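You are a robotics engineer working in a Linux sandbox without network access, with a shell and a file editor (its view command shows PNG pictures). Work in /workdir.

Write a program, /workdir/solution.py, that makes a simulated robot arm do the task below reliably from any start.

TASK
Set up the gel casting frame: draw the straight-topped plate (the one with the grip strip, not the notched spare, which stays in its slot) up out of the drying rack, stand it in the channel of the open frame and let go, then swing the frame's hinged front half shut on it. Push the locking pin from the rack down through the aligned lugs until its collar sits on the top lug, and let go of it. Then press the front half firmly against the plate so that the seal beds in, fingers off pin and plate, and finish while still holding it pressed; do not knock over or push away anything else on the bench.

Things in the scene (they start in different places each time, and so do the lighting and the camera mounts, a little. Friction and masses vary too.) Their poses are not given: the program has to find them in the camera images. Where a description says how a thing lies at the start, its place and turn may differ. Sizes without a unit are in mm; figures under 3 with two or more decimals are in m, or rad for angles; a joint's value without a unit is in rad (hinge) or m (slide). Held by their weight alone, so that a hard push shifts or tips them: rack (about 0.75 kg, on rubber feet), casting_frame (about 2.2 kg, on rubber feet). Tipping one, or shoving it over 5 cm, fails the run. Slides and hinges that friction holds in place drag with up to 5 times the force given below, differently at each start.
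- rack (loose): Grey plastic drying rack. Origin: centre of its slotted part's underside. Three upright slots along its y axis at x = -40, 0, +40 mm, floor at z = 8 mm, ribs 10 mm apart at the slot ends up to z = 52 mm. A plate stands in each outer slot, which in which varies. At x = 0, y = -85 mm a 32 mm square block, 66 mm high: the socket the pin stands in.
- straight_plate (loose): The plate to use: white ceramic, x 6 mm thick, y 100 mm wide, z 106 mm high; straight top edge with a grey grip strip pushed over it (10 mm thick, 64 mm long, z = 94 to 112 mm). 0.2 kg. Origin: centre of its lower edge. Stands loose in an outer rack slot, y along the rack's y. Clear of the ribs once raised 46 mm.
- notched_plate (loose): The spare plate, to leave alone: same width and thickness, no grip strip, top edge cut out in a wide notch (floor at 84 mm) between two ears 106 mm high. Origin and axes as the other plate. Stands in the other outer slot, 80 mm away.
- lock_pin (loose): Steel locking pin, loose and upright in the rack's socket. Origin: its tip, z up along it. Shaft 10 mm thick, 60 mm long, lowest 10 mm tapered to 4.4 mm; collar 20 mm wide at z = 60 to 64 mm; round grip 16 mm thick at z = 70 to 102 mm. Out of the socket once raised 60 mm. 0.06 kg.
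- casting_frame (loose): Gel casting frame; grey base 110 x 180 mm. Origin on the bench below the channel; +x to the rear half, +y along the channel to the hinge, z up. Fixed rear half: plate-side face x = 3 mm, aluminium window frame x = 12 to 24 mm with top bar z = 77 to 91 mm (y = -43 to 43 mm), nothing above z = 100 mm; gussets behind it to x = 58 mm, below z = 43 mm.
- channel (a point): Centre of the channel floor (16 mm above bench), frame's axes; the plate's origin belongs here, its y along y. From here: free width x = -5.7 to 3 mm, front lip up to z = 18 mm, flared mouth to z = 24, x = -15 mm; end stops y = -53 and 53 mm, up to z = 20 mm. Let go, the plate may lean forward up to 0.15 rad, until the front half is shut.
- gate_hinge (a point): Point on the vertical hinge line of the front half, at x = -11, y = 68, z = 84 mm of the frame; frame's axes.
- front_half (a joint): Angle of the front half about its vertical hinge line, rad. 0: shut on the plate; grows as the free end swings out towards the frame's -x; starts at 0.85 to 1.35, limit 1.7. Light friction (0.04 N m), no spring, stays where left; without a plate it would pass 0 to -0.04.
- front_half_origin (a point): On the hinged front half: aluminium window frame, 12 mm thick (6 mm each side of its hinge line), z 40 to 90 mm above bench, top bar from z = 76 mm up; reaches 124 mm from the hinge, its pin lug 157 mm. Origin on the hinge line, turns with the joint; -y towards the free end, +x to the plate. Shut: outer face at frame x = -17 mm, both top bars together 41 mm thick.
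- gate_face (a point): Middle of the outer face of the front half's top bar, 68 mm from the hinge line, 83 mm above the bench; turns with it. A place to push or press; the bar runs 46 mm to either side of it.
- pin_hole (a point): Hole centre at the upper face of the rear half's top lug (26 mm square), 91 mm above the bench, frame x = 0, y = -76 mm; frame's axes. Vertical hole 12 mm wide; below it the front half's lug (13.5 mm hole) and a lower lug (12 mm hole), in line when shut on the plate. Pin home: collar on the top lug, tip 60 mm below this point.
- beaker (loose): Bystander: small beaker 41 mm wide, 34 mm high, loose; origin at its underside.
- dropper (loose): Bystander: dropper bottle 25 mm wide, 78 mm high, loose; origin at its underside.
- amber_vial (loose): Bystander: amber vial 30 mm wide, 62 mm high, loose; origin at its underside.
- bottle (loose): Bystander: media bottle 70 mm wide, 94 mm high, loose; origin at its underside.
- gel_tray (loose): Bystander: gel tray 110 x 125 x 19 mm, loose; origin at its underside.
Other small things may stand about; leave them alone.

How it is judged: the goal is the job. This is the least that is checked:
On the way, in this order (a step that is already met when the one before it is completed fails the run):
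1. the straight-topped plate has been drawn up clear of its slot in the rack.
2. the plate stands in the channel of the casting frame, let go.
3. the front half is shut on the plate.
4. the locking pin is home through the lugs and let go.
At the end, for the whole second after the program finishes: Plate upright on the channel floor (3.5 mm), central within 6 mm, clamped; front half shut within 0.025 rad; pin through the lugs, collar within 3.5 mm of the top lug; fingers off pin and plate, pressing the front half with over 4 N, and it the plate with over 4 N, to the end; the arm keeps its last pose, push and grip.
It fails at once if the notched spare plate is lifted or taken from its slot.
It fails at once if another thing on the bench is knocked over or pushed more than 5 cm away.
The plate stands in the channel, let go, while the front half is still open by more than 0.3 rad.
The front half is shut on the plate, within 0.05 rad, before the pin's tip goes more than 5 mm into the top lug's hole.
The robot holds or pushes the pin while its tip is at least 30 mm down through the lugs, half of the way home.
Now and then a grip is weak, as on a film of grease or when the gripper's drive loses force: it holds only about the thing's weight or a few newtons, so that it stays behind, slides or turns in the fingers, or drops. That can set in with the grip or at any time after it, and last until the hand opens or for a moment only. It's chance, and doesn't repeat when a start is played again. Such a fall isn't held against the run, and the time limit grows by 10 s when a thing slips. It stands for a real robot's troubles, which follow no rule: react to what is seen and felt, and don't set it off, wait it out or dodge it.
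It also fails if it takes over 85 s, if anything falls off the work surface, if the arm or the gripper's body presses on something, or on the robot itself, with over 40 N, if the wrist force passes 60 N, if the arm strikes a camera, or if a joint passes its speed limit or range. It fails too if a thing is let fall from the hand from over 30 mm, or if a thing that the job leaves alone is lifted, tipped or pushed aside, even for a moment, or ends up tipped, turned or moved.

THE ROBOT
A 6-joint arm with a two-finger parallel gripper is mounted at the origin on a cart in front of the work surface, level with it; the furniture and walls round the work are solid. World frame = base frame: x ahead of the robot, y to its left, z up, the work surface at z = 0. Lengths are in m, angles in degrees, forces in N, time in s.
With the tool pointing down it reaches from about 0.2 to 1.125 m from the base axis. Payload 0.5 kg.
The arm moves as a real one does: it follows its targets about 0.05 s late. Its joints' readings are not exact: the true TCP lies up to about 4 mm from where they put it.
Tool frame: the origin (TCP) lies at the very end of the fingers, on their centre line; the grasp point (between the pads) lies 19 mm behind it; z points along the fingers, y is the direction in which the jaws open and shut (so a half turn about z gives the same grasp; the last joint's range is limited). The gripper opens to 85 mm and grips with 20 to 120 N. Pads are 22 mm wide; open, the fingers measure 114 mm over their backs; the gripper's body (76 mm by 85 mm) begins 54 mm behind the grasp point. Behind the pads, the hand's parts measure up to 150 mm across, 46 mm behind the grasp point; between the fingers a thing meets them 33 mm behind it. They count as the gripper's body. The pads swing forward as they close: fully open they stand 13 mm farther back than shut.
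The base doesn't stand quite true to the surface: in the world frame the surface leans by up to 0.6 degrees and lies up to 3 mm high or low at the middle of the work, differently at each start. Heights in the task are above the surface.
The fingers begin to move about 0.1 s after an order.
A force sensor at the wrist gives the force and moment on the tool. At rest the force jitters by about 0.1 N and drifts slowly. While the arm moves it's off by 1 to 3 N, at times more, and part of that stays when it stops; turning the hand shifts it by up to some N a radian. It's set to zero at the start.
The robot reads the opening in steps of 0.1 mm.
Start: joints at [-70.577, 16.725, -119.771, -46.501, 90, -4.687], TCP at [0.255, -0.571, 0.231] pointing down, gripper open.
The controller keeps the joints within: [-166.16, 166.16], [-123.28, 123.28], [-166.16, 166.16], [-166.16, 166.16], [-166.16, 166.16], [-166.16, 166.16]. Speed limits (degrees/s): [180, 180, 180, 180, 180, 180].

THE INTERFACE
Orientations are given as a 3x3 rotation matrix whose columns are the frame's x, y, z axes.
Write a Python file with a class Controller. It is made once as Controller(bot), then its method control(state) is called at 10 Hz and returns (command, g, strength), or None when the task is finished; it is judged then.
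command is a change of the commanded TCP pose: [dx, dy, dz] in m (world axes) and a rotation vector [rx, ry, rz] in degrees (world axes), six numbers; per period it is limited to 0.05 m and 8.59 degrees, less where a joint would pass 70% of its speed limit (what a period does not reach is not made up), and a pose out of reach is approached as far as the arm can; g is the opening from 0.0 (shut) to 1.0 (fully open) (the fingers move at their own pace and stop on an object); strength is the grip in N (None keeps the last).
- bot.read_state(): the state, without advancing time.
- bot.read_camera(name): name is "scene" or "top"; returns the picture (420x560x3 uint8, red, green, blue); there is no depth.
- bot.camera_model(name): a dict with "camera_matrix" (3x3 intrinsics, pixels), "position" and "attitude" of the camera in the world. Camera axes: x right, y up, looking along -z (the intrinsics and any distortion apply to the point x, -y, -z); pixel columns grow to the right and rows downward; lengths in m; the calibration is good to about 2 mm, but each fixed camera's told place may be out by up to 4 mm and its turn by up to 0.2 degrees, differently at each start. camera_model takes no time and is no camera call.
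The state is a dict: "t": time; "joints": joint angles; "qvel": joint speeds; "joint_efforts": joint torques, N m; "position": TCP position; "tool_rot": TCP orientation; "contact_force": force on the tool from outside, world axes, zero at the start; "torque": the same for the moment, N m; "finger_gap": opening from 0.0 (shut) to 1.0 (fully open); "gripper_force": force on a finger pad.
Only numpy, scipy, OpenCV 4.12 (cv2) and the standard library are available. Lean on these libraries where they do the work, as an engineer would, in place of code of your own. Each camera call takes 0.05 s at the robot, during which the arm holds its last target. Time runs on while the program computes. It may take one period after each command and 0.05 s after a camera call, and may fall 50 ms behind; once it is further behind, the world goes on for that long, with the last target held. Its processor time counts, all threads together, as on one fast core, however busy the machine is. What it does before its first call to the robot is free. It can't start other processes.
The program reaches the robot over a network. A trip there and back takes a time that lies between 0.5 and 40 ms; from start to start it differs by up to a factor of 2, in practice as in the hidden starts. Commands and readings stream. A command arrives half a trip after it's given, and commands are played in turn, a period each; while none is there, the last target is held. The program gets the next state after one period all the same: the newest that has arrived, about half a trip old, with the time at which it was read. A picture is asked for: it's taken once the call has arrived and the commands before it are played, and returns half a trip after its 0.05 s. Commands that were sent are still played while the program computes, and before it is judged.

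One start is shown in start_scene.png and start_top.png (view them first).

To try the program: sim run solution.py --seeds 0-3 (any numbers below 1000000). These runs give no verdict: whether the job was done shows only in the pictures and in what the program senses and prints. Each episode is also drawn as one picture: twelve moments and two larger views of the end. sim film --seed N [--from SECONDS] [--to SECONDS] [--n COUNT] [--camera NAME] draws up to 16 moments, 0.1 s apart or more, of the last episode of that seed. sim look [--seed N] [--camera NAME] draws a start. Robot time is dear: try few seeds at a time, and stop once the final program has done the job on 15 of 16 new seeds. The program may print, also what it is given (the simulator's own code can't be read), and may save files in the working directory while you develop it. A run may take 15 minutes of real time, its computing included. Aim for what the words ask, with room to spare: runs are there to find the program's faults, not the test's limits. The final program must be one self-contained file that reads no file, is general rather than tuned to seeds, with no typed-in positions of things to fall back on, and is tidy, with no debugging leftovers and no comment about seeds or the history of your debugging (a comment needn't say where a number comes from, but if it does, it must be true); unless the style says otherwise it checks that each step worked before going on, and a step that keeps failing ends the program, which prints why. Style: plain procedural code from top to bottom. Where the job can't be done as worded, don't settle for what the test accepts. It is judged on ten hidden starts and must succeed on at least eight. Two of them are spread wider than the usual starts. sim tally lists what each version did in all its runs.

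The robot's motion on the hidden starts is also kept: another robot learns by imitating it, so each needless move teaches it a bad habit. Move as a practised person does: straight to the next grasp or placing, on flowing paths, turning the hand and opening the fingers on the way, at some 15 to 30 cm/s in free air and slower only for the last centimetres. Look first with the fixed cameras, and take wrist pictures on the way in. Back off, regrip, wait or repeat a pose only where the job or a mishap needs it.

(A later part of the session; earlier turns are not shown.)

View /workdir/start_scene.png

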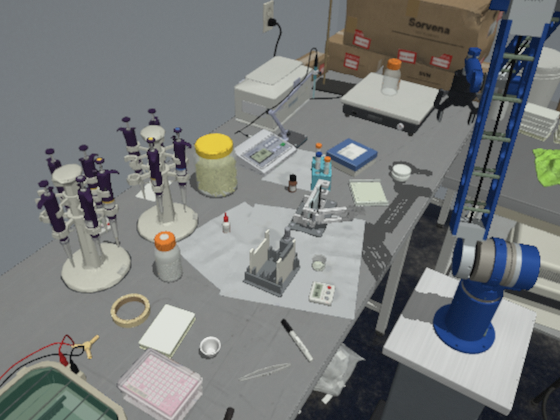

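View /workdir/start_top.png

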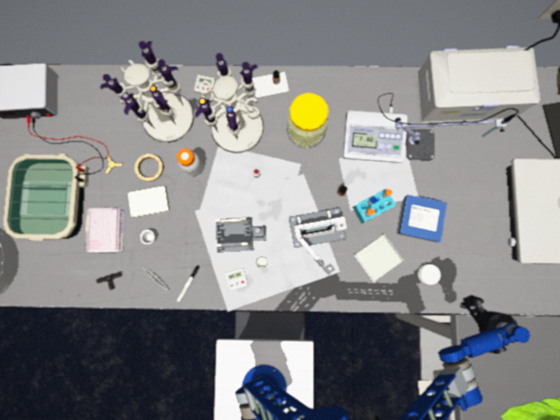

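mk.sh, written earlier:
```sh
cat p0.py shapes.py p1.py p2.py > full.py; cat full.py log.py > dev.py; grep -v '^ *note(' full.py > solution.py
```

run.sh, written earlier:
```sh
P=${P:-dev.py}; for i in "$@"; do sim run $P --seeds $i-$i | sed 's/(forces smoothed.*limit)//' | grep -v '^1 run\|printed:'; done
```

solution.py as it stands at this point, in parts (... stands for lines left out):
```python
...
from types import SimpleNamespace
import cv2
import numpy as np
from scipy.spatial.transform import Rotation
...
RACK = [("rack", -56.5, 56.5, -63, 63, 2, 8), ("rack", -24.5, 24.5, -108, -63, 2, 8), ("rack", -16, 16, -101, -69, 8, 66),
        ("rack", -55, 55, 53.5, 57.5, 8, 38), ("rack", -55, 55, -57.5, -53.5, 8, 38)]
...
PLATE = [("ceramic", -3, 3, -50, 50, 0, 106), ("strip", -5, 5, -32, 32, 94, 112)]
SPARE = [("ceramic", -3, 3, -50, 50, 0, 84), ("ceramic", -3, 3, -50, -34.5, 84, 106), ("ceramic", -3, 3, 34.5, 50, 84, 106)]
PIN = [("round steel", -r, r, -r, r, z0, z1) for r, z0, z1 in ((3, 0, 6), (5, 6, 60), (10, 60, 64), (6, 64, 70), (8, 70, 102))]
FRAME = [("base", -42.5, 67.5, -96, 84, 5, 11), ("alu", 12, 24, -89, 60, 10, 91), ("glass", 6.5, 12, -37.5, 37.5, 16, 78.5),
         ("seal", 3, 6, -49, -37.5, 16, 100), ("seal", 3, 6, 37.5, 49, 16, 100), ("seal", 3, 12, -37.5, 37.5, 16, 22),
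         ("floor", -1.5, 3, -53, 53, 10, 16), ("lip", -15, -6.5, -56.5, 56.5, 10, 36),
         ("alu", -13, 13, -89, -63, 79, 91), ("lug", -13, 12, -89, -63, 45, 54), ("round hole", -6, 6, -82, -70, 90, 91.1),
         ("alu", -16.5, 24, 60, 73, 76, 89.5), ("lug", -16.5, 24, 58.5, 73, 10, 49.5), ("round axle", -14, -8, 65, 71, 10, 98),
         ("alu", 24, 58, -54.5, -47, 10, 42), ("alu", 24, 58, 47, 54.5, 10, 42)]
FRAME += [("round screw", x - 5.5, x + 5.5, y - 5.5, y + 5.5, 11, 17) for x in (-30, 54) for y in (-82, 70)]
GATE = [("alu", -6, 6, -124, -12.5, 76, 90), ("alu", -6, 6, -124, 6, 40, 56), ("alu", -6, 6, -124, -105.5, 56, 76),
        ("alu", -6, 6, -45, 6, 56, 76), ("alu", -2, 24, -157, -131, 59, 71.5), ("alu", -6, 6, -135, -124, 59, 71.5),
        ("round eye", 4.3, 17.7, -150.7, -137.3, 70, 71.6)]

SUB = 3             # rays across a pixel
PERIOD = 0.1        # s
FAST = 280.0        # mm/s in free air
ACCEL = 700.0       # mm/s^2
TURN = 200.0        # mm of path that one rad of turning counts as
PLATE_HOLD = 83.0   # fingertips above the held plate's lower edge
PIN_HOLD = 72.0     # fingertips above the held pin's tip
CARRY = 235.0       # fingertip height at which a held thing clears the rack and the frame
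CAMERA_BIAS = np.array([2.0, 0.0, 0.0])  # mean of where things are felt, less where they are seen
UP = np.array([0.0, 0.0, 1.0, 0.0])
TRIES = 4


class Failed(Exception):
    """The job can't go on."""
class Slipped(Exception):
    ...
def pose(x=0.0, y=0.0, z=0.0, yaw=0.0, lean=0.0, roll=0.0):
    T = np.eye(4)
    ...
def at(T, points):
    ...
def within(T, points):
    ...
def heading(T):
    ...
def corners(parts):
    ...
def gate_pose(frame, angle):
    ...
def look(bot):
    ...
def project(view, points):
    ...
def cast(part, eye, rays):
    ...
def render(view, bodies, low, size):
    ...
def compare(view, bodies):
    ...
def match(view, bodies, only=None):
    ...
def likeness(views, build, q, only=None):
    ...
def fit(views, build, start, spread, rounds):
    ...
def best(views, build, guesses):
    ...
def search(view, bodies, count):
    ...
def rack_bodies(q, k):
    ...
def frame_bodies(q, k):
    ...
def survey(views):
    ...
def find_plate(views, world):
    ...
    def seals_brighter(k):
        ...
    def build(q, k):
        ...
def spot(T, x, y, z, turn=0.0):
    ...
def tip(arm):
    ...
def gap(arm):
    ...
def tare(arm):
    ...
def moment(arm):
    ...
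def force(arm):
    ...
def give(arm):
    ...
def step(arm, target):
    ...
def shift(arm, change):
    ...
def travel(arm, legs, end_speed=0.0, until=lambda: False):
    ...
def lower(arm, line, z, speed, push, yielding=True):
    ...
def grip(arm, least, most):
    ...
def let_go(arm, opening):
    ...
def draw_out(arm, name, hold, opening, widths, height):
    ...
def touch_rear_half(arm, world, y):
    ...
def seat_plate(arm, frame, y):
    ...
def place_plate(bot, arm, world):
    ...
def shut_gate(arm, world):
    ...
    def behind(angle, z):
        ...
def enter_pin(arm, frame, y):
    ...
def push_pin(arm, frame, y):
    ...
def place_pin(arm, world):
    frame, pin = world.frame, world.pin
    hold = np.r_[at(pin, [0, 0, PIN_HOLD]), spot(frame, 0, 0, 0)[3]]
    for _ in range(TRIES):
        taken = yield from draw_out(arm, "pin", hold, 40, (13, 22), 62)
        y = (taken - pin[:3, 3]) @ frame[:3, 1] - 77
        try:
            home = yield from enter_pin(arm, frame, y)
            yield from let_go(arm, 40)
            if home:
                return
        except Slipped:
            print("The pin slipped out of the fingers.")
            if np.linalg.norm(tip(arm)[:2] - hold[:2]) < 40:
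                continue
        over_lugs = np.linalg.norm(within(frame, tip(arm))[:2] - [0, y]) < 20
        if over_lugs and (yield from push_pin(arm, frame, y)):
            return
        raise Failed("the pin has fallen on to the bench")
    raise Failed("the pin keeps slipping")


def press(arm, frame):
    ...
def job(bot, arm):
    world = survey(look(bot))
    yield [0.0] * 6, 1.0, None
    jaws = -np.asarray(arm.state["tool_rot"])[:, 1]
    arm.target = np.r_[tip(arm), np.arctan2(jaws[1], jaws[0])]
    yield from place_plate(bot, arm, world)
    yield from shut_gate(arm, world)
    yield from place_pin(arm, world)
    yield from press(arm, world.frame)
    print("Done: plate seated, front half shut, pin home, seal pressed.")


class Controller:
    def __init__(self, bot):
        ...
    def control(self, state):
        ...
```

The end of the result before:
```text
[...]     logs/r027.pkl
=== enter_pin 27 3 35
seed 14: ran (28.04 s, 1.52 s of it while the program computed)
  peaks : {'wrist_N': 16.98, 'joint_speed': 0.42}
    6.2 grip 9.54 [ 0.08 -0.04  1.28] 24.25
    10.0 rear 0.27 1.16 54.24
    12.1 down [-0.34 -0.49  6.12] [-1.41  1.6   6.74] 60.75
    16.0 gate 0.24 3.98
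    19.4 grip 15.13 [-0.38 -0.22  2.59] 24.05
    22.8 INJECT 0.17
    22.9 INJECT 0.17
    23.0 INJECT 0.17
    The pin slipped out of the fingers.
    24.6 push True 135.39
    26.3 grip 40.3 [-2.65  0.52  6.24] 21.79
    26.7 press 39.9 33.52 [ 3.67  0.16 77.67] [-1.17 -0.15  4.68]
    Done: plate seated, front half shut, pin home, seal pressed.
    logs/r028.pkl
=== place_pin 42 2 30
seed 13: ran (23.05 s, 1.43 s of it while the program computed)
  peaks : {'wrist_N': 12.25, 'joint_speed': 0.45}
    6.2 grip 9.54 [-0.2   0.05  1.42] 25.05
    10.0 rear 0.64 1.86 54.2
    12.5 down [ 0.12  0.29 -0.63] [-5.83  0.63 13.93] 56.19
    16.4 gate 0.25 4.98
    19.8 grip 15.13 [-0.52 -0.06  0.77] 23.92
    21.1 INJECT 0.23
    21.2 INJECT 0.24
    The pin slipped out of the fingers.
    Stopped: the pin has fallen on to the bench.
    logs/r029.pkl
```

```bash
cd /workdir; python3 - <<'E'
s=open('dev.py').read()
s=s.replace("frame[:3, 1] - 77","frame[:3, 1] - 77 - 6.5")
s=s.replace("            if home:\n","            if False:\n")
s=s.replace('''    print("Done''','''    arm.opening=44
    for _ in range(8): yield from step(arm, spot(world.frame,3.5,0,77))
    tare(arm)
    st=yield from lower(arm, spot(world.frame,3.5,0,77), 48, 12, 4)
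    note('clear', st, within(world.frame,tip(arm)), force(arm), gap(arm))
    print("Done''')
open('exp.py','w').write(s)
E
P=exp.py sh run.sh 19 20
```

```text
seed 19: ran (35.69 s, 1.67 s of it while the program computed)
  peaks : {'wrist_N': 12.22, 'joint_speed': 0.41}
    0.0 match 0.89 0.83 [524.78 211.12  -0.06 -39.38] [689.5  -90.54  -0.03   0.89]
    6.4 grip 9.64 [ 0.48 -0.1   0.31] 21.65
    10.3 rear 0.1 1.62 54.18
    12.8 down [ 0.24 -0.36  0.32] [-4.18  1.86 10.37] 55.65
    16.5 gate 0.83 5.07
    19.9 grip 15.13 [-0.73 -0.33  2.56] 24.08
    23.8 pin [ 1.2  -0.86 59.75] [-1.25  0.41  7.06] 54.47
    24.9 pin [ 2.08 -4.72 59.86] [-1.75  0.52  7.16] 54.6
    27.6 pin [0.1  4.91 0.11] [-3.81  2.4   7.7 ] 54.62
    29.7 push True 134.92
    31.4 grip 40.3 [-3.43  0.92  6.37] 22.1
    31.8 press 40.0 33.51 [ 3.57  0.18 77.44] [-1.83  0.51  7.18]
    34.4 clear True [ 3.87 -0.69 57.53] [-0.78  0.26  4.76] 43.96
    Done: plate seated, front half shut, pin home, seal pressed.
    logs/r030.pkl
seed 19 drawn, picture: /workdir/pics/film_47_19.png
seed 20: ran (37.53 s, 1.71 s of it while the program computed)
  peaks : {'wrist_N': 17.11, 'joint_speed': 0.42}
    0.0 match 0.83 0.78 [627.2  112.62   0.22  40.97] [ 546.   -150.45    0.2     1.17]
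    6.3 grip 9.64 [ 1.65  0.53 -1.74] 20.19
    10.1 rear 0.87 1.99 54.14
    12.5 down [ 0.04 -0.82  1.35] [-3.99  4.58 13.75] 56.14
    16.4 gate 0.82 4.47
    19.7 grip 15.13 [-1.48 -0.12  1.64] 24.14
    The pin stayed behind.
    22.1 grip 15.13 [-0.85 -0.13  2.28] 24.08
    25.5 pin [ 1.05 -1.53 61.18] [-1.31  1.3   8.82] 54.71
    26.6 pin [ 1.27 -5.84 60.85] [-0.89  0.75  7.91] 54.65
    29.3 pin [0.03 6.09 1.26] [-5.03  5.16 13.9 ] 55.26
    31.5 push True 136.49
    33.2 grip 40.3 [-2.21  1.04  6.47] 21.94
    33.6 press 40.0 33.28 [ 3.77  0.12 77.67] [-0.99  0.39  4.84]
    36.2 clear True [ 4.43 -1.45 58.46] [-1.28  0.19  7.92] 43.96
    Done: plate seated, front half shut, pin home, seal pressed.
    logs/r031.pkl
seed 20 drawn, picture: /workdir/pics/film_48_20.png
```

```bash
cd /workdir; sed -n '/^def survey/,$p' solution.py; awk 'length>125' solution.py; grep -n note solution.py
```

```text
def survey(views):
    """Find the rack with its plates and pin, and the frame with its front half."""
    top = views[:1]
    spread = [20, 20, 0.3, 10, 10, 1, 2, 0.04, 1, 2, 0.04]
    places = search(views[0], [(RACK, pose()), (PLATE, pose(40, 0, 8)), (PLATE, pose(-40, 0, 8))], 10)
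    racks = [fit(top, rack_bodies, [*p, 0, 0, 40, 0, 0, -40, 0, 0], spread, 2) for p in places]
    racks.sort(key=lambda q: -likeness(top, rack_bodies, q))
    r = best(views, rack_bodies, [fit(views, rack_bodies, q, spread, 4) for q in racks[:3]])
    offsets = [[*r[:3], x, y, *r[5:]] for x in range(-16, 17, 8) for y in range(-16, 17, 8)]
    r = max([r] + offsets, key=lambda q: match(views[1], rack_bodies(q, 1)))
    ways_round = [[*r[:2], r[2] + turn, *r[3:5], x, 0, 0, -x, 0, 0] for turn in (0, np.pi) for x in (40, -40)]
    r = best(views, rack_bodies, [fit(views, rack_bodies, q, spread, 8) for q in ways_round])

    spread = [20, 20, 0.3, 3, 3, 0.3]
    f = best(views, frame_bodies, [[*p, *r[3:5], 1.1] for p in search(views[0], [(FRAME, pose())], 6)])
    f = best(views, frame_bodies, [[*f[:5], angle] for angle in np.arange(0.6, 1.71, 0.05)])
    f = fit(views, frame_bodies, f, spread, 10)
    for name, build, q in (("rack", rack_bodies, r), ("casting frame", frame_bodies, f)):
        if likeness(views, build, q) < 0.55:
            raise Failed(f"the {name} is not to be seen")

    # The cameras' mounts are about equally uncertain: the truth is taken half way between them.
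    offset = np.r_[(r[3:5] + f[3:5]) / 4, 0] + CAMERA_BIAS
    _, plate, _, pin, frame, _ = (pose(*offset) @ T for _, T in rack_bodies(r, 0) + frame_bodies(f, 0))
    return SimpleNamespace(plate=plate, pin=pin, frame=frame, gate=f[5], rack_fit=r, frame_fit=f, offset=offset,
                           first_views=views)


def find_plate(views, world):
    """Pose of a dropped plate that still stands in the frame or rack, less its lean, which a grip takes out."""
    def seals_brighter(k):
        frame = frame_bodies(world.frame_fit, k)[0][1]
        seals = at(frame, [[3, y, z] for y in (-43, 43) for z in range(50, 96, 5)])
        u, v = np.round(project(views[k], seals)).astype(int).T
        return np.percentile(views[k].grey[v, u] - world.first_views[k].grey[v, u], 75)

    in_frame = seals_brighter(0) + seals_brighter(1) > 35  # a plate in the frame hides the black seals
    if in_frame:
        starts = [[x, 0, z, lean, roll] for x, z, roll in ((-1, 16, 0), (-1, 26, 0.2), (-1, 26, -0.2), (-6, 38, 0))
                  for lean in (-0.12, 0, 0.08)]
    else:
        starts = [[world.rack_fit[5], 0, 8, lean, 0] for lean in (-0.05, 0, 0.05)]

    def build(q, k):
        stand = frame_bodies(world.frame_fit, k) if in_frame else rack_bodies(world.rack_fit, k)
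        return [(PLATE, stand[0][1] @ pose(*q[:3], 0, *q[3:]))] + [body for body in stand if body[0] is not PLATE]

    q = best(views, build, [fit(views, build, start, [2, 3, 3, 0.1, 0.05], 8) for start in starts])
    if likeness(views, build, q, only=0) < 0.5:
        raise Failed("the plate has fallen over and can't be taken by its grip strip")
    return pose(*world.offset) @ build([*q[:3], 0, q[4]], 0)[0][1]


# ---------------------------------------------------------------- moving and feeling

def spot(T, x, y, z, turn=0.0):
    """Hand pose (x, y, z, direction of the jaws) at a point of T, the jaws along T's x axis plus turn."""
    middle = np.arctan2(T[1, 3], T[0, 3]) + 0.4
    return np.r_[at(T, [x, y, z]), middle + (heading(T) - middle + np.pi / 2) % np.pi - np.pi / 2 + turn]


def tip(arm):
    return 1000 * np.asarray(arm.state["position"])


def gap(arm):
    return 85 * arm.state["finger_gap"]


def tare(arm):
    arm.zero = np.median(arm.loads[-3:], axis=0)


def moment(arm):
    """In N mm."""
    return 1000 * (arm.loads[-1] - arm.zero)[3:]


def force(arm):
    """Force on the hand. Its level part is read from the moment, which is much steadier during motion."""
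    lever = 230.0
    return np.array([-moment(arm)[1] / lever, moment(arm)[0] / lever, (arm.loads[-1] - arm.zero)[2]])


def give(arm):
    """A small level move that yields to a side force."""
    side = force(arm)[:2]
    size = np.linalg.norm(side)
    return np.r_[side / max(size, 1e-6) * np.clip(0.15 * (size - 0.8), 0, 0.8), 0]


def step(arm, target):
    change, arm.target = target - arm.target, target
    arm.speed = np.linalg.norm(change[:3]) / PERIOD
    yield [*change[:3] / 1000, 0.0, 0.0, np.degrees(change[3])], arm.opening / 85, arm.strength
    if arm.holding and gap(arm) < 3:
        arm.holding = False
        raise Slipped


def shift(arm, change):
    yield from step(arm, arm.target + np.r_[change, 0])


def travel(arm, legs, end_speed=0.0, until=lambda: False):
    """Flow through the legs, each (hand pose, speed), rounding the corners. True if until() cut it short."""
    scale = np.array([1, 1, 1, TURN])
    points = np.array([arm.target] + [target for target, _ in legs]) * scale
    knots, limits, u = [points[0]], [legs[0][1]], np.linspace(0, 1, 20)[:, None]
    for i, b in enumerate(points[1:-1]):
        a, c = (b + (p - b) * min(0.5, 50 / (np.linalg.norm(p - b) + 1e-9)) for p in points[[i, i + 2]])
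        knots += list((1 - u) ** 2 * a + 2 * u * (1 - u) * b + u ** 2 * c)
        limits += [legs[i][1]] * 10 + [legs[i + 1][1]] * 10
    knots = np.c_[knots + [points[-1]], limits + [legs[-1][1]]]
    way = np.r_[0, np.cumsum(np.linalg.norm(np.diff(knots[:, :-1], axis=0), axis=1) + 1e-6)]
    s, ds = np.linspace(0, way[-1], int(way[-1] / 3) + 5, retstep=True)
    *path, speed = (np.interp(s, way, column) for column in knots.T)

    bend = np.linalg.norm(np.gradient(np.gradient(path, ds, axis=1), ds, axis=1), axis=0)
    speed = np.minimum(speed, np.sqrt(1.5 * ACCEL / (bend + 1e-9)))
    speed[0], speed[-1] = arm.speed, end_speed
    speed = np.sqrt((speed ** 2 + 2 * ACCEL * abs(s - s[:, None])).min(axis=1))
    times = np.r_[0, np.cumsum(2 * ds / (speed[1:] + speed[:-1]))]
    for t in np.linspace(0, times[-1], int(np.ceil(times[-1] / PERIOD)) + 1)[1:]:
        yield from step(arm, np.array([np.interp(t, times, column) for column in path]) / scale)
        if until():
            return True
        if np.linalg.norm(arm.state["contact_force"]) > 32:
            yield from step(arm, np.r_[tip(arm), arm.target[3:]])
            raise Failed("the hand ran into something")
    return False


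def lower(arm, line, z, speed, push, yielding=True):
    """Go down the vertical through line to height z. True if something pushed back with that force first.

    When yielding, line is moved along with the side force.
    """
    while arm.target[2] > z:
        if yielding:
            line[:3] += give(arm)
        # The joints' friction holds the hand a little off the line, and against whatever it rubs on.
        trim = np.clip(0.6 * (line[:2] - tip(arm)[:2]), -1.5, 1.5) + np.clip(0.3 * force(arm)[:2], -2.5, 2.5)
        sink = (speed if force(arm)[2] < 2.5 else 8) * PERIOD
        yield from step(arm, np.r_[line[:2] + trim, arm.target[2] - sink, arm.target[3]])
        if force(arm)[2] > push:
            return True
    return False


def grip(arm, least, most):
    """Close lightly, so that hand and thing line up without a shove. True if the gap ends within the bounds."""
    tare(arm)
    arm.opening, arm.strength = 0, 20
    for _ in range(12):
        before = gap(arm)
        yield from shift(arm, give(arm))
        if gap(arm) < most and before - gap(arm) < 0.5:
            break
    return least < gap(arm) < most


def let_go(arm, opening):
    """Take the load off and open the fingers."""
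    arm.holding, arm.opening = False, opening
    yield from shift(arm, [0, 0, tip(arm)[2] - arm.target[2]])
    for _ in range(20):
        if gap(arm) > opening - 12:
            return
        yield from step(arm, arm.target)
    raise Failed("the fingers do not open")


def draw_out(arm, name, hold, opening, widths, height):
    """Take a thing at the hand pose hold and draw it straight up; take it again if it stays behind."""
    arm.opening = opening
    outward = np.r_[hold[:2] / np.linalg.norm(hold[:2]), 0]
    legs = [(hold + 95 * UP, FAST), (hold + 32 * UP, FAST), (hold, 80)]
    for _ in range(TRIES):
        yield from travel(arm, legs)
        arm.holding = yield from grip(arm, *widths)
        if arm.holding:
            taken, ticks = tip(arm), 0
            try:
                while arm.target[2] < hold[2] + height:
                    arm.strength, ticks = min(arm.strength + 10, 55), ticks + 1
                    lead = outward * (ticks in (2, 3))  # joint friction pulls the hand inward as it starts to rise
                    yield from shift(arm, give(arm) + lead + [0, 0, min(25 * ticks, 120) * PERIOD])
                return taken
            except Slipped:
                print(f"The {name} stayed behind.")
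        yield from let_go(arm, opening)
        legs = [(hold, 80)]
    raise Failed(f"the {name} can't be gripped")


# ---------------------------------------------------------------- the steps of the job

def touch_rear_half(arm, world, y):
    """Carry the plate in before the rear half and touch it. That tells the cameras' error across the channel."""
    frame, seat = world.frame, 16 + PLATE_HOLD
    yield from travel(arm, [(np.r_[arm.target[:2], CARRY, arm.target[3]], FAST), (spot(frame, -6.5, y, CARRY), FAST),
                            (spot(frame, -6.5, y, seat + 95), FAST), (spot(frame, -6.5, y, seat + 68), 70)], end_speed=30)
    tare(arm)
    for _ in range(22):
        sink = 1.5 if arm.target[2] > seat + 50 and force(arm)[2] < 3 else 0.0
        yield from shift(arm, frame[:3, :3] @ [1.0, 0, -sink])
        touch = -force(arm) @ frame[:3, 0]
        if touch > 0.8:
            break
    else:
        raise Failed("the plate does not meet the frame's rear half")
    error = frame[:3, 0] * (within(frame, tip(arm))[0] - touch / 3.5)
    world.offset += error
    for T in (world.plate, world.pin, world.frame):
        T[:3, 3] += error
    for _ in range(8):
        yield from step(arm, spot(frame, -2 - min(0.4 * touch, 3), y, arm.target[2]))
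        touch = -force(arm) @ frame[:3, 0]
        if touch < 1.8:
            break


def seat_plate(arm, frame, y):
    """Lower the plate on to the channel's floor."""
    seat = 16 + PLATE_HOLD
    for x in (-0.8, -1.2, -0.4, -1.8, -0.8, -1.2):
        line = spot(frame, x, y, 0)
        if not (yield from lower(arm, line, seat + 8, 28, 6, yielding=False)):
            yield from lower(arm, line, seat - 25, 18, 5)
        height = tip(arm)[2] - seat
        if -5 < height < 12:
            return

        # The plate is on the channel's rim, or is seated but has slid in the fingers: feel for the front lip.
        load = (arm.loads[-1] - arm.zero)[:3] @ frame[:3, :3]
        corner = (moment(arm) @ frame[:3, 0] - 263 * load[1]) / max(load[2], 1)
        yield from travel(arm, [(spot(frame, x, y, seat + height + 7), 40)])
        for _ in range(12):
            yield from shift(arm, -0.8 * frame[:3, 0])
            if force(arm) @ frame[:3, 0] > 3 or within(frame, tip(arm))[0] < -5.5:
                break
        behind_lip = force(arm) @ frame[:3, 0] > 3
        if not behind_lip and abs(corner) > 25:
            y -= 3 * np.sign(corner)
        line = spot(frame, x, y, arm.target[2])
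        yield from travel(arm, [(line, 12)])
        if behind_lip and (yield from lower(arm, line, seat - 25, 12, 6)):
            return
    raise Failed("the plate does not go into the channel")


def place_plate(bot, arm, world):
    frame, opening = world.frame, 40
    for _ in range(TRIES):
        taken = yield from draw_out(arm, "plate", spot(world.plate, 0, 0, PLATE_HOLD), opening, (8, 14), 50)
        along = pose(yaw=arm.target[3] + heading(frame) - spot(frame, 0, 0, 0)[3])[:3, 1]  # turns into the frame's y
        try:
            yield from touch_rear_half(arm, world, (taken - world.plate[:3, 3]) @ along)
            yield from seat_plate(arm, frame, (taken - world.plate[:3, 3]) @ along)
            yield from let_go(arm, 40)
            yield from travel(arm, [(arm.target + 38 * UP, 180)], end_speed=150)
            return
        except Slipped:
            print("The plate slipped out of the fingers.")

        # Swing out of the top camera's way and see where it is.
        above = np.r_[arm.target[:2], CARRY + 5, arm.target[3]]
        aside = np.r_[at(pose(yaw=-0.6), frame[:3, 3] * 0.85)[:2], above[2:]]
        yield from travel(arm, [(above, FAST), (aside, FAST)])
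        world.plate = find_plate(look(bot), world)
        opening = 58
    raise Failed("the plate keeps slipping")


def shut_gate(arm, world):
    """Push the front half round with the sides of the shut fingers until it is felt to close on the plate."""
    frame = world.frame

    def behind(angle, z):
        return np.r_[at(gate_pose(frame, angle), [-17, -95, z]), spot(frame, 0, 0, 0, np.pi / 2 - angle)[3]]

    arm.opening, arm.strength = 0, 40
    start = world.gate + 0.17
    legs = [(arm.target + 22 * UP, FAST), (behind(start, 150), FAST), (behind(start, 100), FAST), (behind(start, 76), 120)]
    legs += [(behind(angle, 76), FAST) for angle in np.linspace(world.gate, 0.05, 12)]
    yield from travel(arm, legs, end_speed=20)
    tare(arm)
    for _ in range(18):
        yield from shift(arm, frame[:3, 0])
        push = -force(arm) @ frame[:3, 0]
        beyond = within(frame, tip(arm))[0] + 28
        if push > (3.5 if beyond > -2 else 8):
            break
    if push < 3.5 or not -4 < beyond < 7:
        raise Failed("the front half does not shut on the plate")
    frame[:3, 3] += frame[:3, 0] * beyond
    away = arm.target - np.r_[12 * frame[:3, 0], 0]
    yield from travel(arm, [(away + 8 * UP, 100), (away + 40 * UP, FAST), (away + 70 * UP, FAST)], end_speed=150)


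def enter_pin(arm, frame, y):
    """Carry the pin to the lugs and press it down as far as it goes. True if that is as far as home."""
    home = 31 + PIN_HOLD
    legs = [(np.r_[arm.target[:2], CARRY, arm.target[3]], FAST), (spot(frame, 0.7, y, CARRY), FAST),
            (spot(frame, 0.7, y, home + 92), FAST)]
    yield from travel(arm, legs, end_speed=50)
    tare(arm)
    for dx, dy in ((0, 0), (0, -4), (0, 4), (0, -8), (0, 8), (4, -2), (-4, -2), (4, 3), (-4, 3)):
        line = spot(frame, 0.7 + dx, y + dy, tip(arm)[2] + 5)
        if dx or dy:
            yield from travel(arm, [(np.r_[arm.target[:2], line[2:]], 50), (line, 20)])
        for z, speed in ((home + 68, 50), (home + 47, 25), (home + 6, 50), (home - 18, 20)):
            stopped = yield from lower(arm, line, z, speed, 6)
            if stopped:
                break
        height = tip(arm)[2] - home
        if height < 48:
            return stopped and abs(height) < 5
    raise Failed("the pin does not find the hole")


def push_pin(arm, frame, y):
    """Push a pin that stands in the lugs home by its top, with the fingers shut."""
    line = spot(frame, 0, y, max(tip(arm)[2] + (38 if gap(arm) > 5 else 2), 150))
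    yield from travel(arm, [(np.r_[arm.target[:2], line[2:]], 150)])
    arm.opening = 0
    for _ in range(4 if gap(arm) > 5 else 0):
        yield from step(arm, arm.target)
    yield from travel(arm, [(line - UP, 150)])
    tare(arm)
    stopped = yield from lower(arm, line, 118, 30, 8, yielding=False)
    if stopped and tip(arm)[2] > 146:
        raise Failed("the pin is stuck in the lugs")
    return stopped


def place_pin(arm, world):
    frame, pin = world.frame, world.pin
    hold = np.r_[at(pin, [0, 0, PIN_HOLD]), spot(frame, 0, 0, 0)[3]]
    for _ in range(TRIES):
        taken = yield from draw_out(arm, "pin", hold, 40, (13, 22), 62)
        y = (taken - pin[:3, 3]) @ frame[:3, 1] - 77
        try:
            home = yield from enter_pin(arm, frame, y)
            yield from let_go(arm, 40)
            if home:
                return
        except Slipped:
            print("The pin slipped out of the fingers.")
            if np.linalg.norm(tip(arm)[:2] - hold[:2]) < 40:
                continue
        over_lugs = np.linalg.norm(within(frame, tip(arm))[:2] - [0, y]) < 20
        if over_lugs and (yield from push_pin(arm, frame, y)):
            return
        raise Failed("the pin has fallen on to the bench")
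    raise Failed("the pin keeps slipping")


def press(arm, frame):
    """Squeeze the two top bars together, with the plate's top edge free between the fingers."""
    above = np.r_[arm.target[:2], 150, arm.target[3]]
    legs = [(above, FAST), (spot(frame, 3.5, 0, 150), FAST), (spot(frame, 3.5, 0, 105), FAST), (spot(frame, 3.5, 0, 77), 80)]
    arm.opening = 62
    yield from travel(arm, legs)
    for _ in range(TRIES):
        if not (yield from grip(arm, 38.6, 43)):
            raise Failed("the two halves are not shut on the plate")
        arm.strength = 32
        for _ in range(4):
            yield from shift(arm, give(arm))
        if arm.state["gripper_force"] > 18:
            return
        print("The squeeze is weak.")
        yield from let_go(arm, 62)
    raise Failed("the squeeze stays weak")


def job(bot, arm):
    world = survey(look(bot))
    yield [0.0] * 6, 1.0, None
    jaws = -np.asarray(arm.state["tool_rot"])[:, 1]
    arm.target = np.r_[tip(arm), np.arctan2(jaws[1], jaws[0])]
    yield from place_plate(bot, arm, world)
    yield from shut_gate(arm, world)
    yield from place_pin(arm, world)
    yield from press(arm, world.frame)
    print("Done: plate seated, front half shut, pin home, seal pressed.")


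class Controller:
    def __init__(self, bot):
        self.arm = SimpleNamespace(state=None, target=np.zeros(4), speed=0.0, opening=85, strength=20, holding=False,
                                   loads=[], zero=np.zeros(6))
        self.job = job(bot, self.arm)

    def control(self, state):
        self.arm.state = state
        self.arm.loads.append(np.r_[state["contact_force"], state["torque"]])
        try:
            return next(self.job, None)
        except Failed as reason:
            print(f"Stopped: {reason}.")
            return None
PIN = [("round steel", -r, r, -r, r, z0, z1) for r, z0, z1 in ((3, 0, 6), (5, 6, 60), (10, 60, 64), (6, 64, 70), (8, 70, 102))]
         ("alu", -16.5, 24, 60, 73, 76, 89.5), ("lug", -16.5, 24, 58.5, 73, 10, 49.5), ("round axle", -14, -8, 65, 71, 10, 98),
```

```bash
cd /workdir; python3 - <<'E'
def rep(s,a,b):
    assert s.count(a)==1,a
    return s.replace(a,b)
s=open('p2.py').read()
s=rep(s,", until=lambda: False","")
s=rep(s," True if until() cut it short.","")
s=rep(s,"        if until():\n            return True\n","")
s=rep(s,'''ran into something")\n    return False\n''','''ran into something")\n''')
s=rep(s,"> 32:","> 36:")
s=rep(s,"    lever = 230.0\n","    lever = SENSOR + 50\n")
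s=rep(s,"- 263 * load[1]) / max(load[2], 1)","- (SENSOR + PLATE_HOLD) * load[1]) / max(load[2], 1)  # y it rests on")
s=rep(s,"touch / 3.5)","touch / 3.5)  # the contact gives 1 mm for 3.5 N")
s=rep(s,"    for _ in range(8):\n","\n    # Ease off before going on down, or friction locks the plate against the seals.\n    for _ in range(8):\n")
s=rep(s,"[0] + 28","[0] + 17 + 11  # past the shut outer face, allowing half a pad's width")
s=rep(s,"+ 0.4\n","+ 0.4  # of the two equal grasps, the one within the last joint's range\n")
s=rep(s,"    home = 31 + PIN_HOLD\n","    x, home = PIN_AIM[0], 31 + PIN_HOLD\n")
s=s.replace("frame, 0.7,","frame, x,").replace("0.7 + dx","x + dx")
s=rep(s,"frame[:3, 1] - 77","frame[:3, 1] + PIN_AIM[1]")
s=rep(s,"def place_plate(bot, arm, world):\n",'def place_plate(bot, arm, world):\n    """Draw the plate from the rack, stand it in the channel and let go."""\n')
s=rep(s,"def place_pin(arm, world):\n",'def place_pin(arm, world):\n    """Take the pin and press it home. The hand doesn\'t turn between, so the cameras\' error along the pads cancels."""\n')
s=rep(s,'''    legs = [(arm.target + 22 * UP, FAST), (behind(start, 150), FAST), (behind(start, 100), FAST), (behind(start, 76), 120)]
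''','''    legs = [(arm.target + 22 * UP, FAST), (behind(start, 150), FAST), (behind(start, 100), FAST),
            (behind(start, 76), 120)]
''')
s=rep(s,"105), FAST), (spot(frame, 3.5, 0, 77), 80)]","105), FAST),\n            (spot(frame, 3.5, 0, 77), 80)]")
s=rep(s,'''    yield from travel(arm, [(np.r_[arm.target[:2], CARRY, arm.target[3]], FAST), (spot(frame, -6.5, y, CARRY), FAST),
                            (spot(frame, -6.5, y, seat + 95), FAST), (spot(frame, -6.5, y, seat + 68), 70)], end_speed=30)
''','''    legs = [(np.r_[arm.target[:2], CARRY, arm.target[3]], FAST), (spot(frame, -6.5, y, CARRY), FAST),
            (spot(frame, -6.5, y, seat + 95), FAST), (spot(frame, -6.5, y, seat + 68), 70)]
    yield from travel(arm, legs, end_speed=30)
''')
open('p2.py','w').write(s)
s=open('p1.py').read()
s=rep(s,"CAMERA_BIAS = np","SENSOR = 180.0      # wrist sensor above the fingertips\nPIN_AIM = (0.7, -77.0)  # the pin hole in the frame, with the mean error of finding it taken out\nCAMERA_BIAS = np")
s=rep(s,'''its front half."""
    top =''','''its front half."""
    # The rack: its place, then the offset between the views, then which way round it and its plates are.
    top =''')
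open('p1.py','w').write(s)
s=open('shapes.py').read()
s=rep(s,"z0, z1) for r","z0, z1)\n       for r").replace(' ("round axle"','\n         ("round axle"').replace('98),\n         ("alu", 24','98), ("alu", 24')
open('shapes.py','w').write(s)
E
sh mk.sh; python3 - <<'E'
import pickle
from solution import *
d=pickle.load(open('data/s000.pkl','rb'));V=look(SimpleNamespace(camera_model=lambda n:d[n+'_m'],read_camera=lambda n:d[n][1]))
print(fit(V,frame_bodies,[1900,600,0,0,0,1],[20,20,.3,3,3,.3],2))
E
P=solution.py sh run.sh $(seq 100 115)
```

```text
[1.9e+03 6.0e+02 0.0e+00 0.0e+00 0.0e+00 1.0e+00]
seed 100: ran (28.75 s, 1.63 s of it while the program computed)
  peaks : {'wrist_N': 11.29, 'joint_speed': 0.43}
    Done: plate seated, front half shut, pin home, seal pressed.
seed 100 drawn, picture: /workdir/pics/film_49_100.png
seed 101: ran (28.54 s, 1.62 s of it while the program computed)
  peaks : {'wrist_N': 17.78, 'joint_speed': 0.42}
    Done: plate seated, front half shut, pin home, seal pressed.
seed 101 drawn, picture: /workdir/pics/film_50_101.png
seed 102: ran (28.75 s, 1.62 s of it while the program computed)
  peaks : {'wrist_N': 12.65, 'joint_speed': 0.42}
    Done: plate seated, front half shut, pin home, seal pressed.
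seed 102 drawn, picture: /workdir/pics/film_51_102.png
seed 103: ran (29.95 s, 1.63 s of it while the program computed)
  peaks : {'wrist_N': 16.84, 'joint_speed': 0.42}
    Done: plate seated, front half shut, pin home, seal pressed.
seed 103 drawn, picture: /workdir/pics/film_52_103.png
seed 104: ran (27.9 s, 1.57 s of it while the program computed)
  peaks : {'wrist_N': 14.82, 'joint_speed': 0.44}
    Done: plate seated, front half shut, pin home, seal pressed.
seed 104 drawn, picture: /workdir/pics/film_53_104.png
seed 105: ran (30.65 s, 1.52 s of it while the program computed)
  peaks : {'wrist_N': 18.21, 'joint_speed': 0.43}
    Done: plate seated, front half shut, pin home, seal pressed.
seed 105 drawn, picture: /workdir/pics/film_54_105.png
seed 106: ran (29.28 s, 1.46 s of it while the program computed)
  peaks : {'wrist_N': 16.52, 'joint_speed': 0.42}
    Done: plate seated, front half shut, pin home, seal pressed.
seed 106 drawn, picture: /workdir/pics/film_55_106.png
seed 107: ran (28.94 s, 1.72 s of it while the program computed)
  peaks : {'wrist_N': 14.85, 'joint_speed': 0.41}
    Done: plate seated, front half shut, pin home, seal pressed.
seed 107 drawn, picture: /workdir/pics/film_56_107.png
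seed 108: ran (28.82 s, 1.8 s of it while the program computed)
  peaks : {'wrist_N': 11.43, 'joint_speed': 0.41}
    Done: plate seated, front half shut, pin home, seal pressed.
seed 108 drawn, picture: /workdir/pics/film_57_108.png
seed 109: ran (27.92 s, 1.5 s of it while the program computed)
  peaks : {'wrist_N': 19.64, 'joint_speed': 0.42}
    Done: plate seated, front half shut, pin home, seal pressed.
seed 109 drawn, picture: /workdir/pics/film_58_109.png
seed 110: ran (28.83 s, 1.71 s of it while the program computed)
  peaks : {'wrist_N': 14.39, 'joint_speed': 0.42}
    Done: plate seated, front half shut, pin home, seal pressed.
seed 110 drawn, picture: /workdir/pics/film_59_110.png
seed 111: ran (29.84 s, 1.72 s of it while the program computed)
  peaks : {'wrist_N': 13.77, 'joint_speed': 0.41}
    The plate stayed behind.
    Done: plate seated, front half shut, pin home, seal pressed.
seed 111 drawn, picture: /workdir/pics/film_60_111.png
seed 112: ran (28.95 s, 1.62 s of it while the program computed)
  peaks : {'wrist_N': 14.34, 'joint_speed': 0.42}
    Done: plate seated, front half shut, pin home, seal pressed.
seed 112 drawn, picture: /workdir/pics/film_61_112.png
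seed 113: ran (27.23 s, 1.72 s of it while the program computed)
  peaks : {'wrist_N': 17.76, 'joint_speed': 0.45}
    Done: plate seated, front half shut, pin home, seal pressed.
seed 113 drawn, picture: /workdir/pics/film_62_113.png
seed 114: ran (27.97 s, 1.54 s of it while the program computed)
  peaks : {'wrist_N': 12.55, 'joint_speed': 0.44}
    Done: plate seated, front half shut, pin home, seal pressed.
seed 114 drawn, picture: /workdir/pics/film_63_114.png
seed 115: ran (28.77 s, 1.44 s of it while the program computed)
  peaks : {'wrist_N': 14.74, 'joint_speed': 0.42}
    Done: plate seated, front half shut, pin home, seal pressed.
seed 115 drawn, picture: /workdir/pics/film_64_115.png
```

```bash
cd /workdir; sim tally; python3 - <<'E'
import cv2,numpy as np
T=[]
for k in range(16):
    im=cv2.imread('pics/film_%d_%d.png'%(49+k,100+k))
    T.append(cv2.resize(im[815:1005,800:990],None,fx=2.4,fy=2.4,interpolation=cv2.INTER_CUBIC))
cv2.imwrite('pics/z1.png',np.vstack([np.hstack(T[i:i+4]) for i in range(0,16,4)]))
E
head -58 solution.py; grep -n "note\|open(\|pickle\|seed" solution.py
```

View /workdir/pics/z1.png

```text
version 1, grab.py: 16 runs, on seeds 0-15; peak wrist force 0 N, highest fall 0 mm, largest shift of a thing to be left alone 0 mm
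version 2, exp.py: 1 runs, on seeds 0; peak wrist force 16 N, highest fall 0 mm, largest shift of a thing to be left alone 3 mm
version 3, dev.py: 1 runs, on seeds 0; peak wrist force 17 N, highest fall 0 mm, largest shift of a thing to be left alone 6 mm
version 4, dev.py: 8 runs, on seeds 1-8; peak wrist force 24 N, highest fall 3 mm, largest shift of a thing to be left alone 6 mm
version 5, dev.py: 6 runs, on seeds 9-14; peak wrist force 20 N, highest fall 0 mm, largest shift of a thing to be left alone 6 mm
version 6, dev.py: 6 runs, on seeds 9-10,14,16-18; peak wrist force 20 N, highest fall 0 mm, largest shift of a thing to be left alone 5 mm
version 7, dev.py: 4 runs, on seeds 9-10,18; peak wrist force 22 N, highest fall 34 mm, largest shift of a thing to be left alone 6 mm
version 8, dev.py: 4 runs, on seeds 9,13-14,18; peak wrist force 22 N, highest fall 141 mm, largest shift of a thing to be left alone 3 mm
version 9, exp.py: 2 runs, on seeds 19-20; peak wrist force 17 N, highest fall 0 mm, largest shift of a thing to be left alone 4 mm
version 10, solution.py as it stands: 16 runs, on seeds 100-115; peak wrist force 20 N, highest fall 0 mm, largest shift of a thing to be left alone 5 mm
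"""Set up the gel casting frame: plate into the channel, front half shut, pin home, press.

Things are found by drawing box models of them and fitting the drawings to the pictures. The last
millimetres are felt. Lengths are in mm and angles in rad. The steps of the job are generators that
yield one command a period.
"""
from types import SimpleNamespace

import cv2
import numpy as np
from scipy.spatial.transform import Rotation

cv2.setNumThreads(1)

# Models: lists of (material, x0, x1, y0, y1, z0, z1). "round" parts are cylinders along z.
RACK = [("rack", -56.5, 56.5, -63, 63, 2, 8), ("rack", -24.5, 24.5, -108, -63, 2, 8), ("rack", -16, 16, -101, -69, 8, 66),
        ("rack", -55, 55, 53.5, 57.5, 8, 38), ("rack", -55, 55, -57.5, -53.5, 8, 38)]
RACK += [("rib", x + a, x + a + 4.5, y, y + 16.5, 8, 52) for x in (-40, 0, 40) for a in (-9.5, 5) for y in (-53.5, 37)]
PLATE = [("ceramic", -3, 3, -50, 50, 0, 106), ("strip", -5, 5, -32, 32, 94, 112)]
SPARE = [("ceramic", -3, 3, -50, 50, 0, 84), ("ceramic", -3, 3, -50, -34.5, 84, 106), ("ceramic", -3, 3, 34.5, 50, 84, 106)]
PIN = [("round steel", -r, r, -r, r, z0, z1)
       for r, z0, z1 in ((3, 0, 6), (5, 6, 60), (10, 60, 64), (6, 64, 70), (8, 70, 102))]
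FRAME = [("base", -42.5, 67.5, -96, 84, 5, 11), ("alu", 12, 24, -89, 60, 10, 91), ("glass", 6.5, 12, -37.5, 37.5, 16, 78.5),
         ("seal", 3, 6, -49, -37.5, 16, 100), ("seal", 3, 6, 37.5, 49, 16, 100), ("seal", 3, 12, -37.5, 37.5, 16, 22),
         ("floor", -1.5, 3, -53, 53, 10, 16), ("lip", -15, -6.5, -56.5, 56.5, 10, 36),
         ("alu", -13, 13, -89, -63, 79, 91), ("lug", -13, 12, -89, -63, 45, 54), ("round hole", -6, 6, -82, -70, 90, 91.1),
         ("alu", -16.5, 24, 60, 73, 76, 89.5), ("lug", -16.5, 24, 58.5, 73, 10, 49.5),
         ("round axle", -14, -8, 65, 71, 10, 98), ("alu", 24, 58, -54.5, -47, 10, 42), ("alu", 24, 58, 47, 54.5, 10, 42)]
FRAME += [("round screw", x - 5.5, x + 5.5, y - 5.5, y + 5.5, 11, 17) for x in (-30, 54) for y in (-82, 70)]
GATE = [("alu", -6, 6, -124, -12.5, 76, 90), ("alu", -6, 6, -124, 6, 40, 56), ("alu", -6, 6, -124, -105.5, 56, 76),
        ("alu", -6, 6, -45, 6, 56, 76), ("alu", -2, 24, -157, -131, 59, 71.5), ("alu", -6, 6, -135, -124, 59, 71.5),
        ("round eye", 4.3, 17.7, -150.7, -137.3, 70, 71.6)]

SUB = 3             # rays across a pixel
PERIOD = 0.1        # s
FAST = 280.0        # mm/s in free air
ACCEL = 700.0       # mm/s^2
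TURN = 200.0        # mm of path that one rad of turning counts as
PLATE_HOLD = 83.0   # fingertips above the held plate's lower edge
PIN_HOLD = 72.0     # fingertips above the held pin's tip
CARRY = 235.0       # fingertip height at which a held thing clears the rack and the frame
SENSOR = 180.0      # wrist sensor above the fingertips
PIN_AIM = (0.7, -77.0)  # the pin hole in the frame, with the mean error of finding it taken out
CAMERA_BIAS = np.array([2.0, 0.0, 0.0])  # mean of where things are felt, less where they are seen
UP = np.array([0.0, 0.0, 1.0, 0.0])
TRIES = 4


class Failed(Exception):
    """The job can't go on."""


class Slipped(Exception):
    """The thing has left the fingers."""


# ---------------------------------------------------------------- geometry
```

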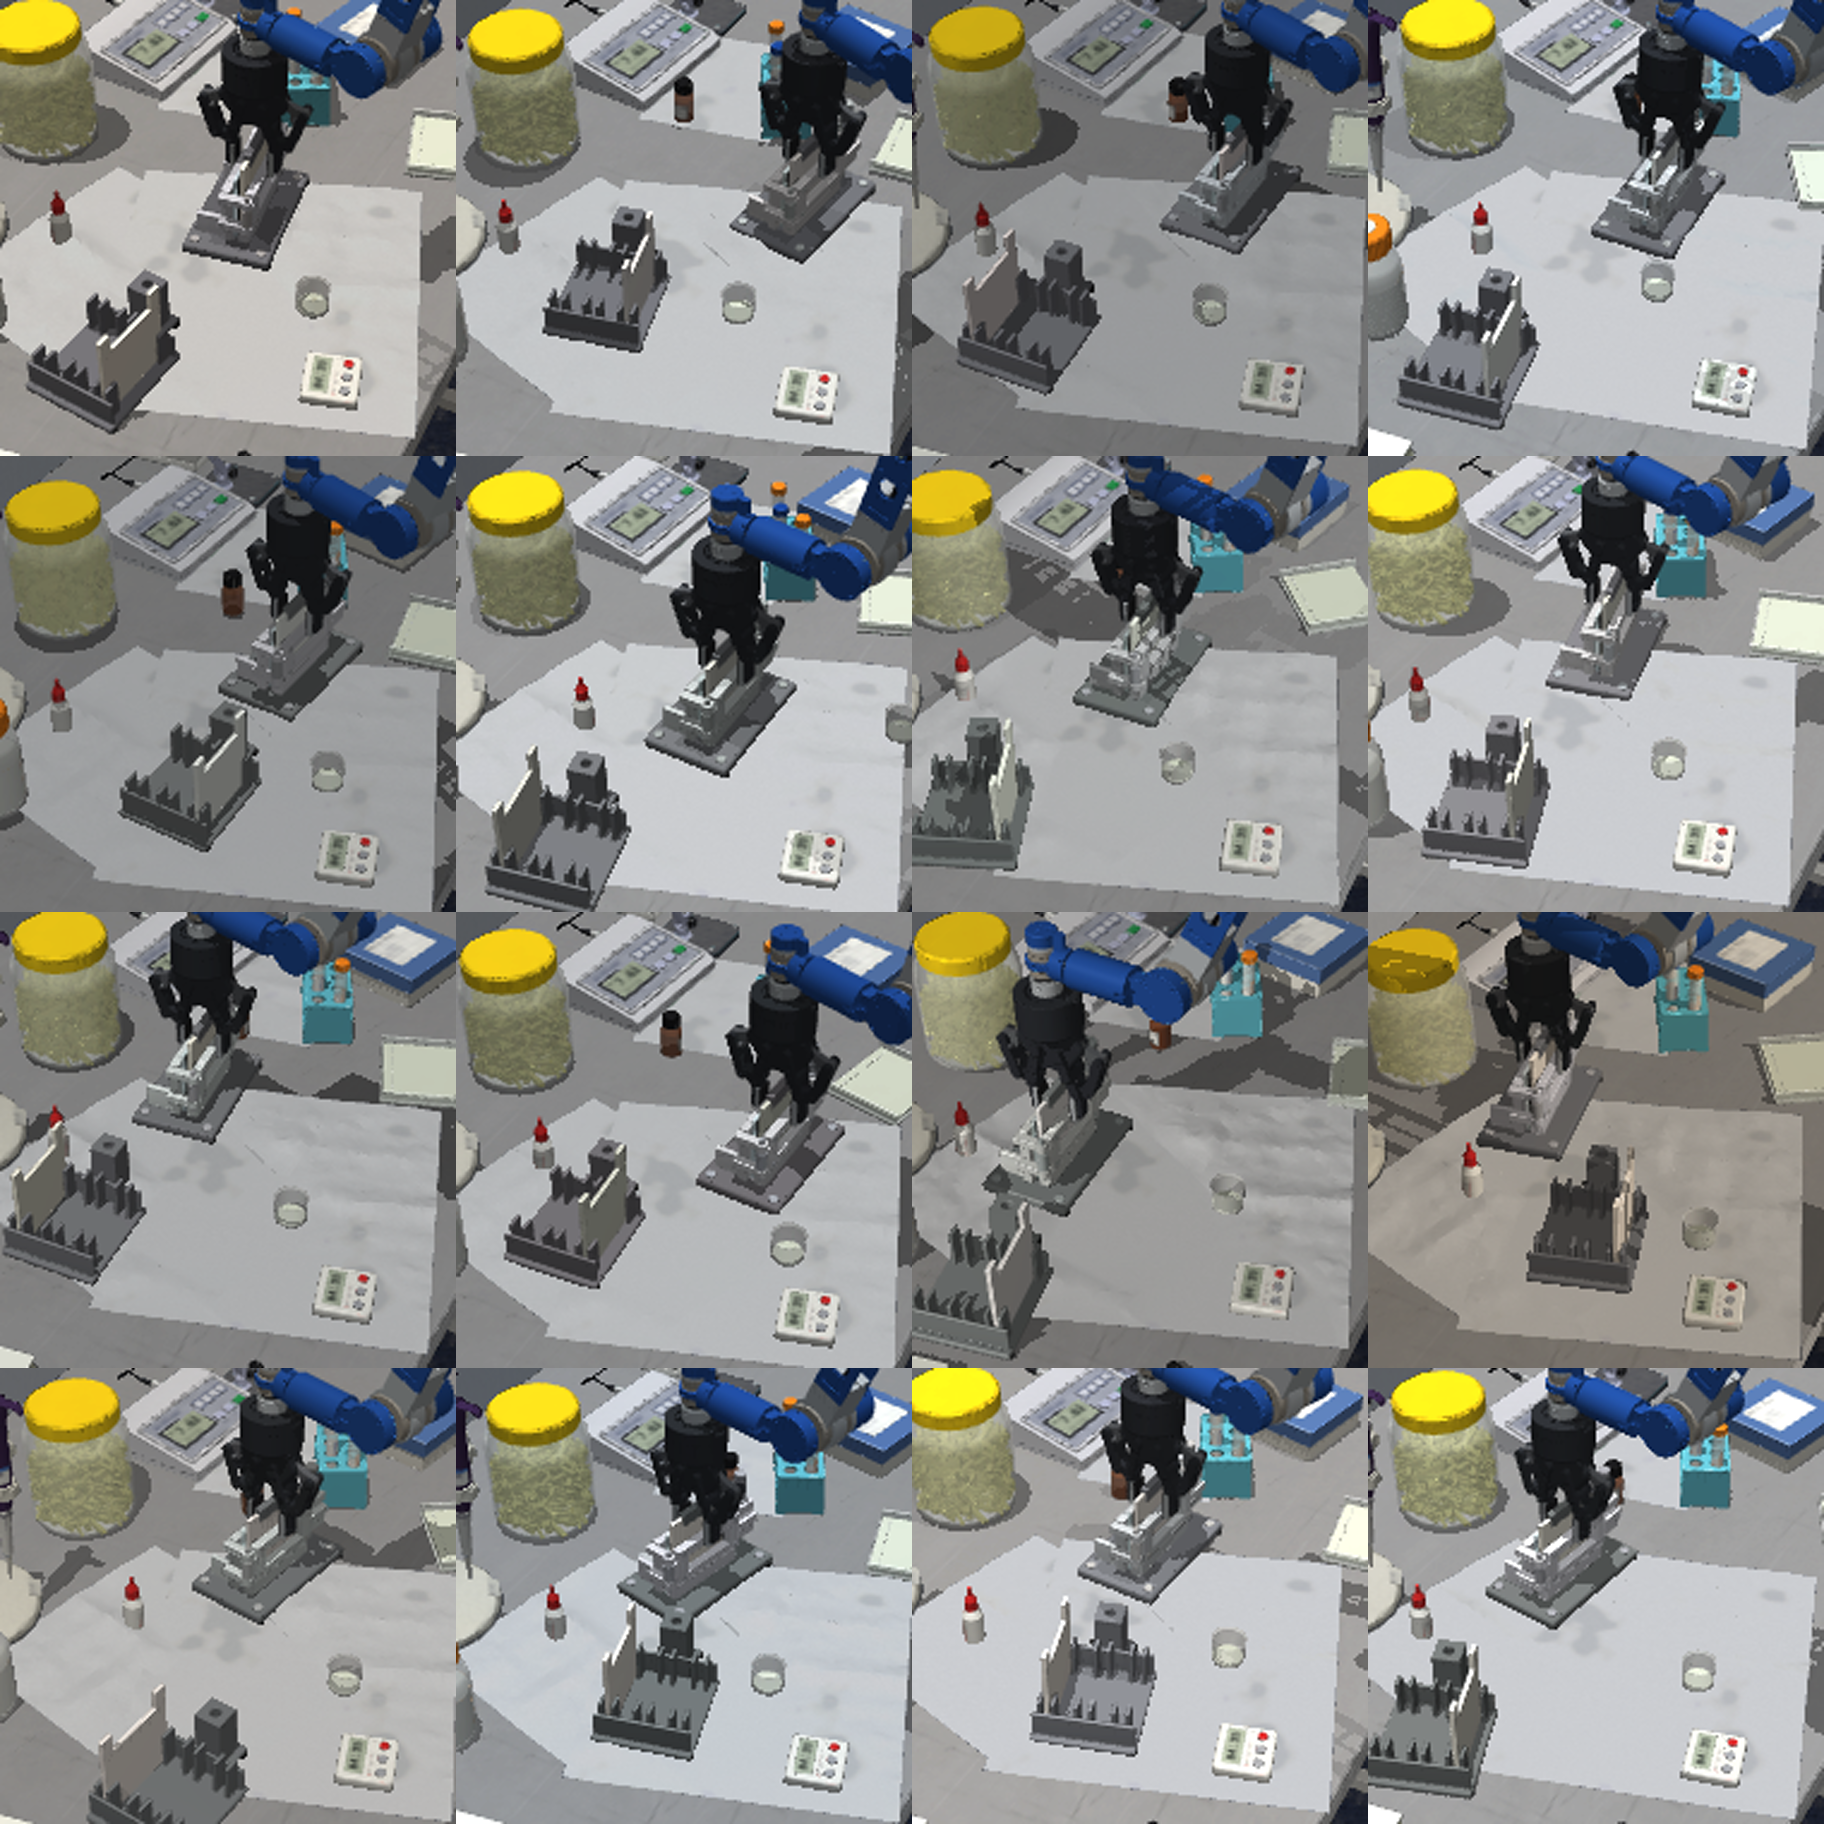

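```bash
cd /workdir; cat > idle.py <<'E'
import pickle
class Controller:
    def __init__(s,b): s.b=b; s.d={'m':{n:b.camera_model(n) for n in('top','scene')},'pics':[]}
    def control(s,st):
        if not s.d['pics'] or st['t']>26: s.d['pics']+=[(0,n,s.b.read_camera(n)) for n in('top','scene')]
        if st['t']>26: pickle.dump(s.d,open('idle.pkl','wb')); return None
        return [0]*6,1.0,None
E
sim run idle.py --seeds 0-0 | head -2; sim tally | tail -2; cat > t7.py <<'E'
import pickle,sys
from solution import *
np.set_printoptions(precision=2,suppress=True,linewidth=200)
d=pickle.load(open('idle.pkl','rb'))
B=lambda j:SimpleNamespace(camera_model=lambda n:d['m'][n],read_camera=lambda n:[p[2] for p in d['pics'] if p[1]==n][j])
V=[look(B(j)) for j in(0,1)]
for v in V: w=survey(v);print(w.rack_fit,w.frame_fit)
cv2.imwrite('pics/z1.png',np.hstack([(abs(a.grey-b.grey)*5+a.grey*.25).clip(0,255) for a,b in zip(*V)]))
E
python3 t7.py
```

View /workdir/pics/z1.png

```text
seed 0: ran (27.42 s)
  peaks (forces smoothed over 0.04 s; joint_speed as a share of its limit): {'wrist_N': 0.15, 'joint_speed': 0.0}
version 10, solution.py as it stands: 16 runs, on seeds 100-115; peak wrist force 20 N, highest fall 0 mm, largest shift of a thing to be left alone 5 mm
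version 11, idle.py: 1 runs, on seeds 0; peak wrist force 0 N, highest fall 0 mm, largest shift of a thing to be left alone 0 mm
[504.3   67.36  -0.1   -8.09  -1.24  40.66  -0.7   -0.   -40.15  -1.71   0.01] [ 597.25 -160.81    0.07  -10.48    0.98    0.92]
[504.29  67.35  -0.1   -8.08  -1.22  40.65  -0.75  -0.   -40.1   -1.73   0.  ] [ 597.25 -160.8     0.07  -10.48    0.98    0.92]
[ WARN:0@3.283] global loadsave.cpp:1063 imwrite_ Unsupported depth image for selected encoder is fallbacked to CV_8U.
```

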